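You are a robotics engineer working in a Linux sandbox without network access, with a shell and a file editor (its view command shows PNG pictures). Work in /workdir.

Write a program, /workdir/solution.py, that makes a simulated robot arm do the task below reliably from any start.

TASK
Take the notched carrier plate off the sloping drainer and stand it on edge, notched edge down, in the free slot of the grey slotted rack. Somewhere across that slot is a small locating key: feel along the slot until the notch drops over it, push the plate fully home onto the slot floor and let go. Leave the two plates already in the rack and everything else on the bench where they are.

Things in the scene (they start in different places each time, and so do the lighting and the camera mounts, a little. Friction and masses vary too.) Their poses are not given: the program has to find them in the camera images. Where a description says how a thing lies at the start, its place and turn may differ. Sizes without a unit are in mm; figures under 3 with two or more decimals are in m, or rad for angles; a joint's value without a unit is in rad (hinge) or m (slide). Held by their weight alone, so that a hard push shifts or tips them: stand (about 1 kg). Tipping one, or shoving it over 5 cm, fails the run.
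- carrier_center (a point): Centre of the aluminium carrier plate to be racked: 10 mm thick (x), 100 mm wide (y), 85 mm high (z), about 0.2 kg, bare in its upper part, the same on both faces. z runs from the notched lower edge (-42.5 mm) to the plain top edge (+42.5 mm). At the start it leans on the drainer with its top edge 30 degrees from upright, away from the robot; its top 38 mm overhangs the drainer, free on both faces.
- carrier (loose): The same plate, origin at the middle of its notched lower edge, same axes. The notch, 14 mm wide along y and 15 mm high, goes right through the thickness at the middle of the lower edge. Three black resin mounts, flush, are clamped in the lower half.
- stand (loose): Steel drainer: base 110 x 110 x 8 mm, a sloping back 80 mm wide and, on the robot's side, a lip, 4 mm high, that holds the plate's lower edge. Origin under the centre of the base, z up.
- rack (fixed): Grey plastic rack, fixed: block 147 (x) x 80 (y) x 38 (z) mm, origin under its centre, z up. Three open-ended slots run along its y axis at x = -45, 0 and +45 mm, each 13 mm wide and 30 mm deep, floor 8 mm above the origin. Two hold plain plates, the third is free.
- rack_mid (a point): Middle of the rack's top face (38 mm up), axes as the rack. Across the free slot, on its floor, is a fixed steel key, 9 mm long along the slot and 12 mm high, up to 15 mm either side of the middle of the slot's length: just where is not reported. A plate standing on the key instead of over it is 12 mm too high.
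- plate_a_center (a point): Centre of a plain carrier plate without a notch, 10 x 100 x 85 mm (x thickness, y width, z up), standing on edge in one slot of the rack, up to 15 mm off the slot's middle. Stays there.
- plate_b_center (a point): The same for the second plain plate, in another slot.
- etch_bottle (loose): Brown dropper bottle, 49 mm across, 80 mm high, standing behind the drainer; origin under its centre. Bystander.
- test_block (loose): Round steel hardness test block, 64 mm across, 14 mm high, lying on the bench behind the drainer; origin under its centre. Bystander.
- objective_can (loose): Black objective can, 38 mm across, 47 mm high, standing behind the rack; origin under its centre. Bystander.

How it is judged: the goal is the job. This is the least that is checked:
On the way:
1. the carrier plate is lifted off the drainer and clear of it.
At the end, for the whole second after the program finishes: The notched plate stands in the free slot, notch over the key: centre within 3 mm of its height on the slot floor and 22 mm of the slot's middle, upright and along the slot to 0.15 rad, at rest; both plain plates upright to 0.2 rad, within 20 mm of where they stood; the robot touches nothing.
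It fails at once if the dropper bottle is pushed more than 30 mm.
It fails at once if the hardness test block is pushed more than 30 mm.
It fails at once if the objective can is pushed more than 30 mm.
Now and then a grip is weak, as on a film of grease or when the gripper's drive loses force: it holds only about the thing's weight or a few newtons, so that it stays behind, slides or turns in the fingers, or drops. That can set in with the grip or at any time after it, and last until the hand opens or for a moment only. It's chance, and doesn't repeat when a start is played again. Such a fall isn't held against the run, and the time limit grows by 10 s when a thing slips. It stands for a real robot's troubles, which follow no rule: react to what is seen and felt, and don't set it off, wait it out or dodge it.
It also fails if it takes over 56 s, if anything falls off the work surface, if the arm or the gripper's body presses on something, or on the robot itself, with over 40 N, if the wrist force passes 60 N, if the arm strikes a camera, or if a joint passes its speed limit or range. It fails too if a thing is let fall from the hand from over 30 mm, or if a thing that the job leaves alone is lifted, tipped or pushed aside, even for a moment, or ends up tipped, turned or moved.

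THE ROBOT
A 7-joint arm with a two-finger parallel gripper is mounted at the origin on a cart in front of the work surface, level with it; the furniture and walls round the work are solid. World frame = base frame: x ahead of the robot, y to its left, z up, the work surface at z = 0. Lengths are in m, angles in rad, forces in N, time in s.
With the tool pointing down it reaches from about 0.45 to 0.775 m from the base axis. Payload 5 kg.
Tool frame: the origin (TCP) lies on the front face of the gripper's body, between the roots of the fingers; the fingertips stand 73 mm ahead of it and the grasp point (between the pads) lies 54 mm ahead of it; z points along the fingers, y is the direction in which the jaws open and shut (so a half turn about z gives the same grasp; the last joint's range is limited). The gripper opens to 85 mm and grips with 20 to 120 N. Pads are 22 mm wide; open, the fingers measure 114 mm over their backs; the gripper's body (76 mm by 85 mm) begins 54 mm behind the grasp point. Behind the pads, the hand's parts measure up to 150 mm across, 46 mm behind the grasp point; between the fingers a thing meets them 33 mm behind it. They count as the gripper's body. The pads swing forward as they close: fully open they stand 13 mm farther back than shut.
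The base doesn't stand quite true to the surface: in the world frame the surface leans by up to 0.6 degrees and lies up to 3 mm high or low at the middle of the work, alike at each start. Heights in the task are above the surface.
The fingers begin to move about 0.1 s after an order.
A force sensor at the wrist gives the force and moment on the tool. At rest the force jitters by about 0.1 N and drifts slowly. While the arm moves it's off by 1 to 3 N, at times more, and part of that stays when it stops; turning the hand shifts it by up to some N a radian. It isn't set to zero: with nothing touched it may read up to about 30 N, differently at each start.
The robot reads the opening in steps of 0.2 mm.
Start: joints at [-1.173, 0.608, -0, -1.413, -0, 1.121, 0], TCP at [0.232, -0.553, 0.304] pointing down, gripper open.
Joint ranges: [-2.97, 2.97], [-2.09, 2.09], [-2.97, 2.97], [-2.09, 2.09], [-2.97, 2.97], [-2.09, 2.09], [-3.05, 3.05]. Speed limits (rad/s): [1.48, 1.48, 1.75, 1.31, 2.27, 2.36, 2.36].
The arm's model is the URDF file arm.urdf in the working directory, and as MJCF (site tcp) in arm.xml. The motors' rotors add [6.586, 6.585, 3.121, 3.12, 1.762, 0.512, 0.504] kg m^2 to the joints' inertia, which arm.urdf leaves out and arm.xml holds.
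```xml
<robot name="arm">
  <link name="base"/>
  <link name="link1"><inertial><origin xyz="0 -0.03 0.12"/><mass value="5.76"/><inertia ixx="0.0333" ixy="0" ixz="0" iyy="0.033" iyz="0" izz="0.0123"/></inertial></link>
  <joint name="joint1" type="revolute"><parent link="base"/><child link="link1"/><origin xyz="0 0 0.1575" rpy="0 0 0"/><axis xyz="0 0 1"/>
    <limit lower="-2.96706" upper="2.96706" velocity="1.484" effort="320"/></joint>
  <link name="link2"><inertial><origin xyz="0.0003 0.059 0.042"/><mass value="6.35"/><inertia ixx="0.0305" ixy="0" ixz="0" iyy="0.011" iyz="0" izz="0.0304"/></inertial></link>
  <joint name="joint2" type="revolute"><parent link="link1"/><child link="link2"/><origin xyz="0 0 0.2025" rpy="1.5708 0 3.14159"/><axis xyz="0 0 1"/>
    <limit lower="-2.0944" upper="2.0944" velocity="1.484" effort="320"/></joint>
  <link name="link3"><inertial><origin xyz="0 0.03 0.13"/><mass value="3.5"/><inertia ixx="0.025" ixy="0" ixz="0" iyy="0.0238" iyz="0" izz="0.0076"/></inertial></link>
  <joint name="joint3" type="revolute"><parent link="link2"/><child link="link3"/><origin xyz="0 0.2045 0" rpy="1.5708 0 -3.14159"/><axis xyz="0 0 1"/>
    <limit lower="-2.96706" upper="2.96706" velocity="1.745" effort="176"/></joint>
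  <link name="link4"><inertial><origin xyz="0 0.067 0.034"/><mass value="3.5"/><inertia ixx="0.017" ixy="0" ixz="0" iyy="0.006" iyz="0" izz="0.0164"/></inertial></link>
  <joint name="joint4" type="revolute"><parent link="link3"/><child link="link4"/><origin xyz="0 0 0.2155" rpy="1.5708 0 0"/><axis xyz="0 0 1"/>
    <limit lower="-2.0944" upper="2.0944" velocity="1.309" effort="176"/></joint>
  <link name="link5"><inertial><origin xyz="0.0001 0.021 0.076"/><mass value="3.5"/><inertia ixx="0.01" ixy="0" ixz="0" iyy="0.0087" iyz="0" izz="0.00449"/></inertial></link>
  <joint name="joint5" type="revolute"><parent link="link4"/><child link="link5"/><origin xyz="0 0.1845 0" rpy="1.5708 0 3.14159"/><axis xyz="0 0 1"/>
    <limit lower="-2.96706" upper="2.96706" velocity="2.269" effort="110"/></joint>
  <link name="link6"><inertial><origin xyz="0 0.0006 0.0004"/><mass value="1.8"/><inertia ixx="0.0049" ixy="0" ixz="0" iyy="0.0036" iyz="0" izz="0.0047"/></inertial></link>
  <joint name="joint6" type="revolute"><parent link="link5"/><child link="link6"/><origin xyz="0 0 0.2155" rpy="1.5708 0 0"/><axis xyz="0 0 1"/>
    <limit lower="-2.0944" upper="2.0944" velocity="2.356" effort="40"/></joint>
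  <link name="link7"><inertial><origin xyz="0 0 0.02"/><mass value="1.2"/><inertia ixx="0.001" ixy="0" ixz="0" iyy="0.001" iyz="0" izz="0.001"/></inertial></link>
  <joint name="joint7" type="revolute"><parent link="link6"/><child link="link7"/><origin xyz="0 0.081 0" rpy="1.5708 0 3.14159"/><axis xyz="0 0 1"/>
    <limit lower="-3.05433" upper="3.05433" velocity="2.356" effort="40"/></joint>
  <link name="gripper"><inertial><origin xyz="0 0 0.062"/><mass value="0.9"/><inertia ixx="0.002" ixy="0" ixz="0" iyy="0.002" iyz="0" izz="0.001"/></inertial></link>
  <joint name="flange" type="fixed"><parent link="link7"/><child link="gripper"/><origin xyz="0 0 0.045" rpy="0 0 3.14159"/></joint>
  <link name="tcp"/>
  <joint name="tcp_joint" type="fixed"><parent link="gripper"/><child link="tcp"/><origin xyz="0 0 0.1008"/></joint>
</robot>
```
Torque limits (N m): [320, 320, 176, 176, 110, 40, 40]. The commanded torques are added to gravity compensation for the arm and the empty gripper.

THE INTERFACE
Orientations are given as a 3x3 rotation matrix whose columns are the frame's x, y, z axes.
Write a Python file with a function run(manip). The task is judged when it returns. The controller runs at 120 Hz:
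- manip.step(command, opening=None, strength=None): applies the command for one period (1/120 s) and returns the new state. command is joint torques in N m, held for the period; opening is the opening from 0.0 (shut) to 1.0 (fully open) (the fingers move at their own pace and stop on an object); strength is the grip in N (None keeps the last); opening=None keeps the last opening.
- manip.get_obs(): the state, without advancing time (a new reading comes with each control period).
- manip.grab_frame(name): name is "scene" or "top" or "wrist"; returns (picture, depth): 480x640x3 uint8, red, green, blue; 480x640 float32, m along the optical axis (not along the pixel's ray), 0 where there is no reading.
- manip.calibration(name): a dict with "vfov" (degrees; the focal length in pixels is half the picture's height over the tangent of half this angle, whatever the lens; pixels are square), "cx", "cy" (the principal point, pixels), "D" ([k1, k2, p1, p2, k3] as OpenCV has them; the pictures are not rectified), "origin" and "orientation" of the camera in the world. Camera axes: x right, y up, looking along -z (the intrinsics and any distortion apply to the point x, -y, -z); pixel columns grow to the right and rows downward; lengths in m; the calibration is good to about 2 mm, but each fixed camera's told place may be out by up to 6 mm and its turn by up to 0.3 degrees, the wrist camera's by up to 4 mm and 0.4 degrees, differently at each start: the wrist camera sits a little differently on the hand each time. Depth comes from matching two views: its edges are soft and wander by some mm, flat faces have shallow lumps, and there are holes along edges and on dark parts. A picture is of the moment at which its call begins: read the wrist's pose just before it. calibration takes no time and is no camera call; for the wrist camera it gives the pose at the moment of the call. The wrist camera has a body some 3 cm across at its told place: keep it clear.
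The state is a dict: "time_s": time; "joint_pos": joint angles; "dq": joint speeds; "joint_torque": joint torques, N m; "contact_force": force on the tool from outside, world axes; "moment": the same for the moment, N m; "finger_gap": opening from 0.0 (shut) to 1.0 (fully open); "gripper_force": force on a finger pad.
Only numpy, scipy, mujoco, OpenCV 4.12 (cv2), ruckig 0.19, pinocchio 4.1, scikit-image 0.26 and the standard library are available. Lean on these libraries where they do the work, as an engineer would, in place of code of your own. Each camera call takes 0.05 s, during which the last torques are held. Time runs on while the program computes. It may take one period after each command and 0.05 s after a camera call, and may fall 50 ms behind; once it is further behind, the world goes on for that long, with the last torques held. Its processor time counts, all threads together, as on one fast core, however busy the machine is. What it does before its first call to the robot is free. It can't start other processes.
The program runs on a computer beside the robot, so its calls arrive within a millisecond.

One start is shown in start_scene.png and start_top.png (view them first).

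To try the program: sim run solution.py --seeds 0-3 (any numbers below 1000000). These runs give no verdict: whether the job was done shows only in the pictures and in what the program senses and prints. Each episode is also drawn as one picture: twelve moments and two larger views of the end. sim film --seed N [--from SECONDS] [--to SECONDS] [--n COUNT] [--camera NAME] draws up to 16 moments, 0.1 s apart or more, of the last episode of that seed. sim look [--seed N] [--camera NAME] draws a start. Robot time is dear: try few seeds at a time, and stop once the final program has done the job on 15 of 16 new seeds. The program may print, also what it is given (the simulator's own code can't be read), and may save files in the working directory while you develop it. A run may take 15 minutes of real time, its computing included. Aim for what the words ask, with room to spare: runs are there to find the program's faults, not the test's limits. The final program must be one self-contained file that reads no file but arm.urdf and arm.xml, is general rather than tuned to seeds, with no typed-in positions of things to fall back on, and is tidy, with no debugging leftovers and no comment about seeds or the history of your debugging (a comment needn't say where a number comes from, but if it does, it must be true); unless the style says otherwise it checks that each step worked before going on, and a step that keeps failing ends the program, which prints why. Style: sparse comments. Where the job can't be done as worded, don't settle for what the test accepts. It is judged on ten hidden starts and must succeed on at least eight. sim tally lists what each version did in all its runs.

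View /workdir/start_scene.png

View /workdir/start_top.png

```bash
cd /workdir; ls -la; cat arm.xml; sim --help; nproc
```

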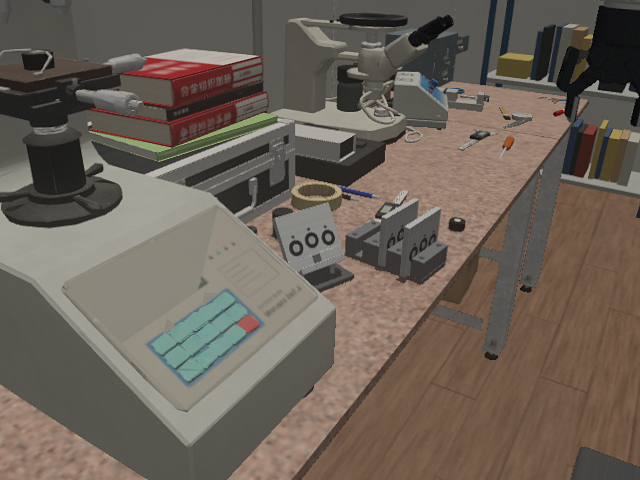

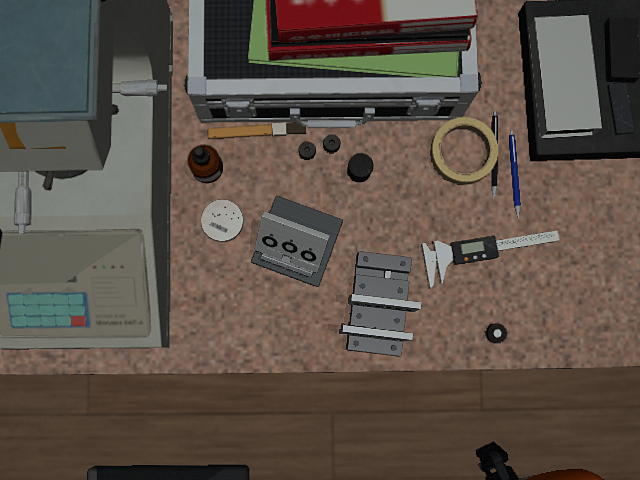

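```text
total 848
drwxr-xr-x  3 agent agent   4096 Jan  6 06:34 .
drwxr-xr-x 23 root  root    4096 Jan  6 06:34 ..
-rw-r--r--  1 agent agent   3293 Jan  1  1970 arm.urdf
-rw-r--r--  1 agent agent   2247 Jan  1  1970 arm.xml
drwxr-xr-x  2 agent agent   4096 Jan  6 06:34 pics
-rw-r--r--  1 agent agent 420951 Jan  1  1970 start_scene.png
-rw-r--r--  1 agent agent 423630 Jan  1  1970 start_top.png
<mujoco model="arm">
  <compiler angle="radian" eulerseq="XYZ"/>
  <worldbody>
    <body name="link1" pos="0 0 0.1575" euler="0 0 0">
      <joint name="joint1" axis="0 0 1" range="-2.96706 2.96706" armature="6.59"/>
      <inertial pos="0 -0.03 0.12" mass="5.76" fullinertia="0.0333 0.033 0.0123 0 0 0"/>
      <body name="link2" pos="0 0 0.2025" euler="1.5708 0 3.14159">
        <joint name="joint2" axis="0 0 1" range="-2.0944 2.0944" armature="6.58"/>
        <inertial pos="0.0003 0.059 0.042" mass="6.35" fullinertia="0.0305 0.011 0.0304 0 0 0"/>
        <body name="link3" pos="0 0.2045 0" euler="1.5708 0 -3.14159">
          <joint name="joint3" axis="0 0 1" range="-2.96706 2.96706" armature="3.12"/>
          <inertial pos="0 0.03 0.13" mass="3.5" fullinertia="0.025 0.0238 0.0076 0 0 0"/>
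          <body name="link4" pos="0 0 0.2155" euler="1.5708 0 0">
            <joint name="joint4" axis="0 0 1" range="-2.0944 2.0944" armature="3.12"/>
            <inertial pos="0 0.067 0.034" mass="3.5" fullinertia="0.017 0.006 0.0164 0 0 0"/>
            <body name="link5" pos="0 0.1845 0" euler="1.5708 0 3.14159">
              <joint name="joint5" axis="0 0 1" range="-2.96706 2.96706" armature="1.76"/>
              <inertial pos="0.0001 0.021 0.076" mass="3.5" fullinertia="0.01 0.0087 0.00449 0 0 0"/>
              <body name="link6" pos="0 0 0.2155" euler="1.5708 0 0">
                <joint name="joint6" axis="0 0 1" range="-2.0944 2.0944" armature="0.512"/>
                <inertial pos="0 0.0006 0.0004" mass="1.8" fullinertia="0.0049 0.0036 0.0047 0 0 0"/>
                <body name="link7" pos="0 0.081 0" euler="1.5708 0 3.14159">
                  <joint name="joint7" axis="0 0 1" range="-3.05433 3.05433" armature="0.504"/>
                  <inertial pos="0 0 0.02" mass="1.2" fullinertia="0.001 0.001 0.001 0 0 0"/>
                  <body name="gripper" pos="0 0 0.045" euler="0 0 3.14159">
                    <inertial pos="0 0 0.062" mass="0.9" diaginertia="0.002 0.002 0.001"/>
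                    <site name="tcp" pos="0 0 0.1008"/>
                  </body>
                </body>
              </body>
            </body>
          </body>
        </body>
      </body>
    </body>
  </worldbody>
</mujoco>usage: sim [-h] {run,look,film,tally} ...

positional arguments:
  {run,look,film,tally}

options:
  -h, --help            show this help message and exit
4
```

```bash
cd /workdir; sim run --help; sim look --help; sim film --help; sim tally --help; for s in 1 2 3 4 5 6; do sim look --seed $s --camera top; done; sim look --seed 1 --camera wrist; ls pics; which python python3; python3 -c "import matplotlib"
```

```text
usage: sim run [-h] [--seeds SEEDS] [--film] program

positional arguments:
  program

options:
  -h, --help     show this help message and exit
  --seeds SEEDS
  --film
usage: sim look [-h] [--seed SEED] [--camera CAMERA]

options:
  -h, --help       show this help message and exit
  --seed SEED
  --camera CAMERA
usage: sim film [-h] [--seed SEED] [--from START] [--to STOP] [--n N]
                [--camera CAMERA]

options:
  -h, --help       show this help message and exit
  --seed SEED
  --from START
  --to STOP
  --n N
  --camera CAMERA
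usage: sim tally [-h] [program]

positional arguments:
  program

options:
  -h, --help  show this help message and exit
picture: /workdir/pics/look_1.png
picture: /workdir/pics/look_2.png
picture: /workdir/pics/look_3.png
picture: /workdir/pics/look_4.png
picture: /workdir/pics/look_5.png
picture: /workdir/pics/look_6.png
picture: /workdir/pics/look_7.png
look_1.png
look_2.png
look_3.png
look_4.png
look_5.png
look_6.png
look_7.png
/bin/python
/bin/python3
Traceback (most recent call last):
  File "<string>", line 1, in <module>
    import matplotlib
ModuleNotFoundError: No module named 'matplotlib'
```

```bash
cd /workdir; python -c "
import cv2,numpy as np
im=[cv2.imread(f'pics/look_{i}.png') for i in range(1,8)]
print([i.shape for i in im])
cv2.imwrite('m.png',np.vstack([np.hstack(im[0:2]),np.hstack(im[2:4]),np.hstack(im[4:6])]))"
```

View /workdir/m.png

View /workdir/pics/look_7.png

```text
[(480, 640, 3), (480, 640, 3), (480, 640, 3), (480, 640, 3), (480, 640, 3), (480, 640, 3), (480, 640, 3)]
```

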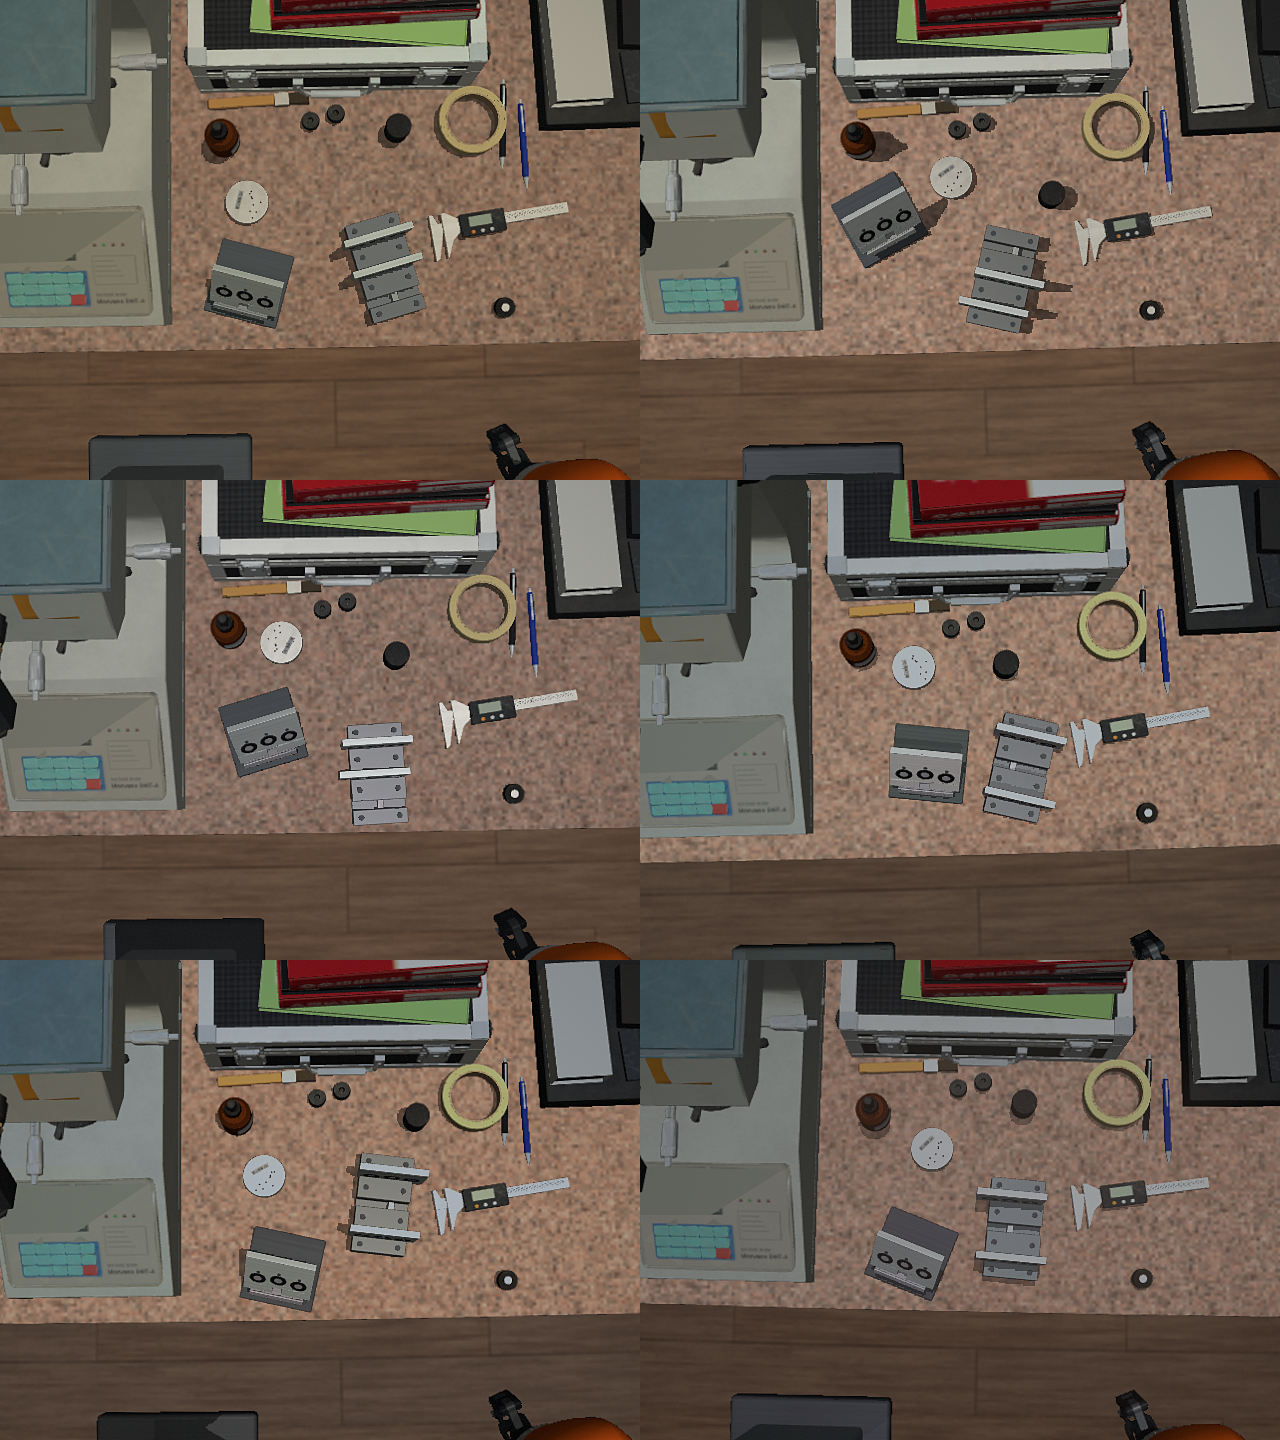

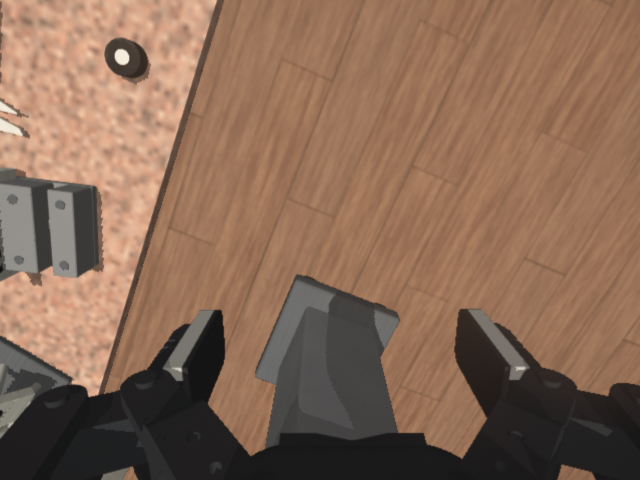

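```bash
cd /workdir; mkdir -p d; cat > cap.py <<'E'
import numpy as np,pickle,time,os
def run(m):
    o=m.get_obs(); print(o)
    D={'obs':o}
    for n in('top','scene','wrist'):
        c=m.calibration(n); print(n,c); D[n]=(c,)+tuple(m.grab_frame(n))
    print(m.get_obs())
    pickle.dump(D,open('d/cap_%d.pkl'%len(os.listdir('d')),'wb'))
E
sim run cap.py --seeds 1-2; ls d
```

```text
seed 1: ran (1.45 s)
  peaks (forces smoothed over 0.04 s; joint_speed as a share of its limit): {'wrist_N': 0.41, 'joint_speed': 0.01}
  printed:
    {'time_s': 0.0, 'joint_pos': array([-1.17299340e+00,  6.08360095e-01,  1.49620076e-05, -1.41363149e+00,
            2.85727739e-05,  1.12061738e+00, -1.41969569e-05]), 'dq': array([-1.18303137e-03, -6.31863630e-05,  1.48440399e-03,  1.15117314e-03,
            8.21932968e-04,  1.07169520e-03,  6.03362799e-04]), 'joint_torque': array([-6.86270444e-02, -5.80649440e+01, -5.02714466e-01,  2.39543039e+01,
           -6.37286852e-01, -2.23313410e-03,  9.81315993e-03]), 'contact_force': array([  2.00528272, -12.70131686,  -5.77209434]), 'moment': array([ 0.03287912, -0.00554528,  0.01232693]), 'gripper_force': 0.0, 'finger_gap': 0.9998009367681499}
    top {'vfov': 29.043780310474066, 'cx': 312.5499661491749, 'cy': 234.6079410190988, 'D': array([-0.09586265,  0.        ,  0.        ,  0.        ,  0.        ]), 'origin': array([ 0.43585071, -0.30722053,  1.37583756]), 'orientation': array([[-0.01925448,  0.99641575, -0.08237058],
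           [-0.99981407, -0.01910274,  0.00262986],
           [ 0.00104693,  0.0824059 ,  0.9965983 ]])}
    scene {'vfov': 45.64426633410391, 'cx': 309.66928299550005, 'cy': 239.9544675468504, 'D': array([-0.0706184,  0.       ,  0.       ,  0.       ,  0.       ]), 'origin': array([0.20496282, 0.35184593, 0.44793634]), 'orientation': array([[-0.86173566,  0.22683278, -0.45382655],
           [-0.50732109, -0.39596154,  0.76540171],
           [-0.00607966,  0.88980973,  0.45629123]])}
    wrist {'vfov': 62.700622508907394, 'cx': 323.6389539014456, 'cy': 236.17363575618353, 'D': array([0.00119671, 0.        , 0.        , 0.        , 0.        ]), 'origin': array([ 0.26900403, -0.61850374,  0.37110703]), 'orientation': array([[-9.21758966e-01,  3.71027145e-01,  1.12691018e-01],
           [-3.87763314e-01, -8.82082118e-01, -2.67527102e-01],
           [ 1.42915417e-04, -2.90292947e-01,  9.56937816e-01]])}
    {'time_s': 0.15, 'joint_pos': array([-1.17302821e+00,  6.08329414e-01,  1.67106537e-05, -1.41358484e+00,
           -1.80703385e-06,  1.12055675e+00,  6.47275898e-05]), 'dq': array([ 1.04310455e-03,  1.08689624e-03, -9.17042185e-05, -2.42071824e-04,
            1.99577711e-04,  2.37135156e-04,  1.58342976e-04]), 'joint_torque': array([-5.20991926e-02, -5.80615008e+01, -5.10631714e-01,  2.39414598e+01,
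           -6.51697513e-01, -1.06132150e-02, -8.24387267e-03]), 'contact_force': array([  2.01444077, -12.69572916,  -5.76399349]), 'moment': array([0.03541621, 0.00725802, 0.01565917]), 'gripper_force': 0.0, 'finger_gap': 0.9998009367681499}
seed 2: ran (1.45 s)
  peaks (forces smoothed over 0.04 s; joint_speed as a share of its limit): {'wrist_N': 0.41, 'joint_speed': 0.01}
  printed:
    {'time_s': 0.0, 'joint_pos': array([-1.17294776e+00,  6.08361256e-01,  3.67688364e-05, -1.41360090e+00,
           -8.31590634e-06,  1.12064458e+00,  8.39921970e-06]), 'dq': array([ 0.0008483 ,  0.00048549,  0.00082375, -0.00104105,  0.00065217,
            0.00037001,  0.00017827]), 'joint_torque': array([-7.02829391e-02, -5.80749152e+01, -5.18950350e-01,  2.39412540e+01,
           -6.43987552e-01, -5.66808834e-03, -1.76700061e-03]), 'contact_force': array([ -0.51725278,  -4.87212632, -19.20270898]), 'moment': array([ 0.12651507, -0.28219775,  0.06729003]), 'gripper_force': 0.0, 'finger_gap': 0.9998009367681499}
    top {'vfov': 29.043780310474066, 'cx': 312.5499661491749, 'cy': 234.6079410190988, 'D': array([-0.09586265,  0.        ,  0.        ,  0.        ,  0.        ]), 'origin': array([ 0.42213851, -0.31485903,  1.40468415]), 'orientation': array([[-0.02931963,  0.99418574, -0.10361018],
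           [-0.99952155, -0.03018181, -0.006763  ],
           [-0.00985082,  0.10336232,  0.99459499]])}
    scene {'vfov': 45.64426633410391, 'cx': 309.66928299550005, 'cy': 239.9544675468504, 'D': array([-0.0706184,  0.       ,  0.       ,  0.       ,  0.       ]), 'origin': array([0.18413   , 0.33313786, 0.45379701]), 'orientation': array([[-8.69136589e-01,  2.28192056e-01, -4.38782378e-01],
           [-4.94571547e-01, -3.99653109e-01,  7.71800737e-01],
           [ 7.58055398e-04,  8.87809539e-01,  4.60210438e-01]])}
    wrist {'vfov': 62.700622508907394, 'cx': 323.6389539014456, 'cy': 236.17363575618353, 'D': array([0.00119671, 0.        , 0.        , 0.        , 0.        ]), 'origin': array([ 0.26901601, -0.6184944 ,  0.37110527]), 'orientation': array([[-9.21758966e-01,  3.71027145e-01,  1.12691018e-01],
           [-3.87763314e-01, -8.82082118e-01, -2.67527102e-01],
           [ 1.42915417e-04, -2.90292947e-01,  9.56937816e-01]])}
    {'time_s': 0.15, 'joint_pos': array([-1.17299561e+00,  6.08341526e-01,  3.26825645e-05, -1.41359834e+00,
            3.41951563e-05,  1.12058360e+00, -8.34270327e-05]), 'dq': array([ 4.30716326e-04,  5.07458047e-05,  1.85370790e-04,  9.10339533e-04,
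           -4.28967621e-04, -1.06954235e-03, -2.32531188e-05]), 'joint_torque': array([-6.18988393e-02, -5.80680209e+01, -5.16455380e-01,  2.39393267e+01,
           -6.52939749e-01, -2.15047679e-02, -5.91164316e-03]), 'contact_force': array([ -0.56464488,  -4.88548021, -19.20152733]), 'moment': array([ 0.11958209, -0.28963905,  0.06679193]), 'gripper_force': 0.0, 'finger_gap': 0.9998009367681499}
2 run
cap_0.pkl
cap_1.pkl
```

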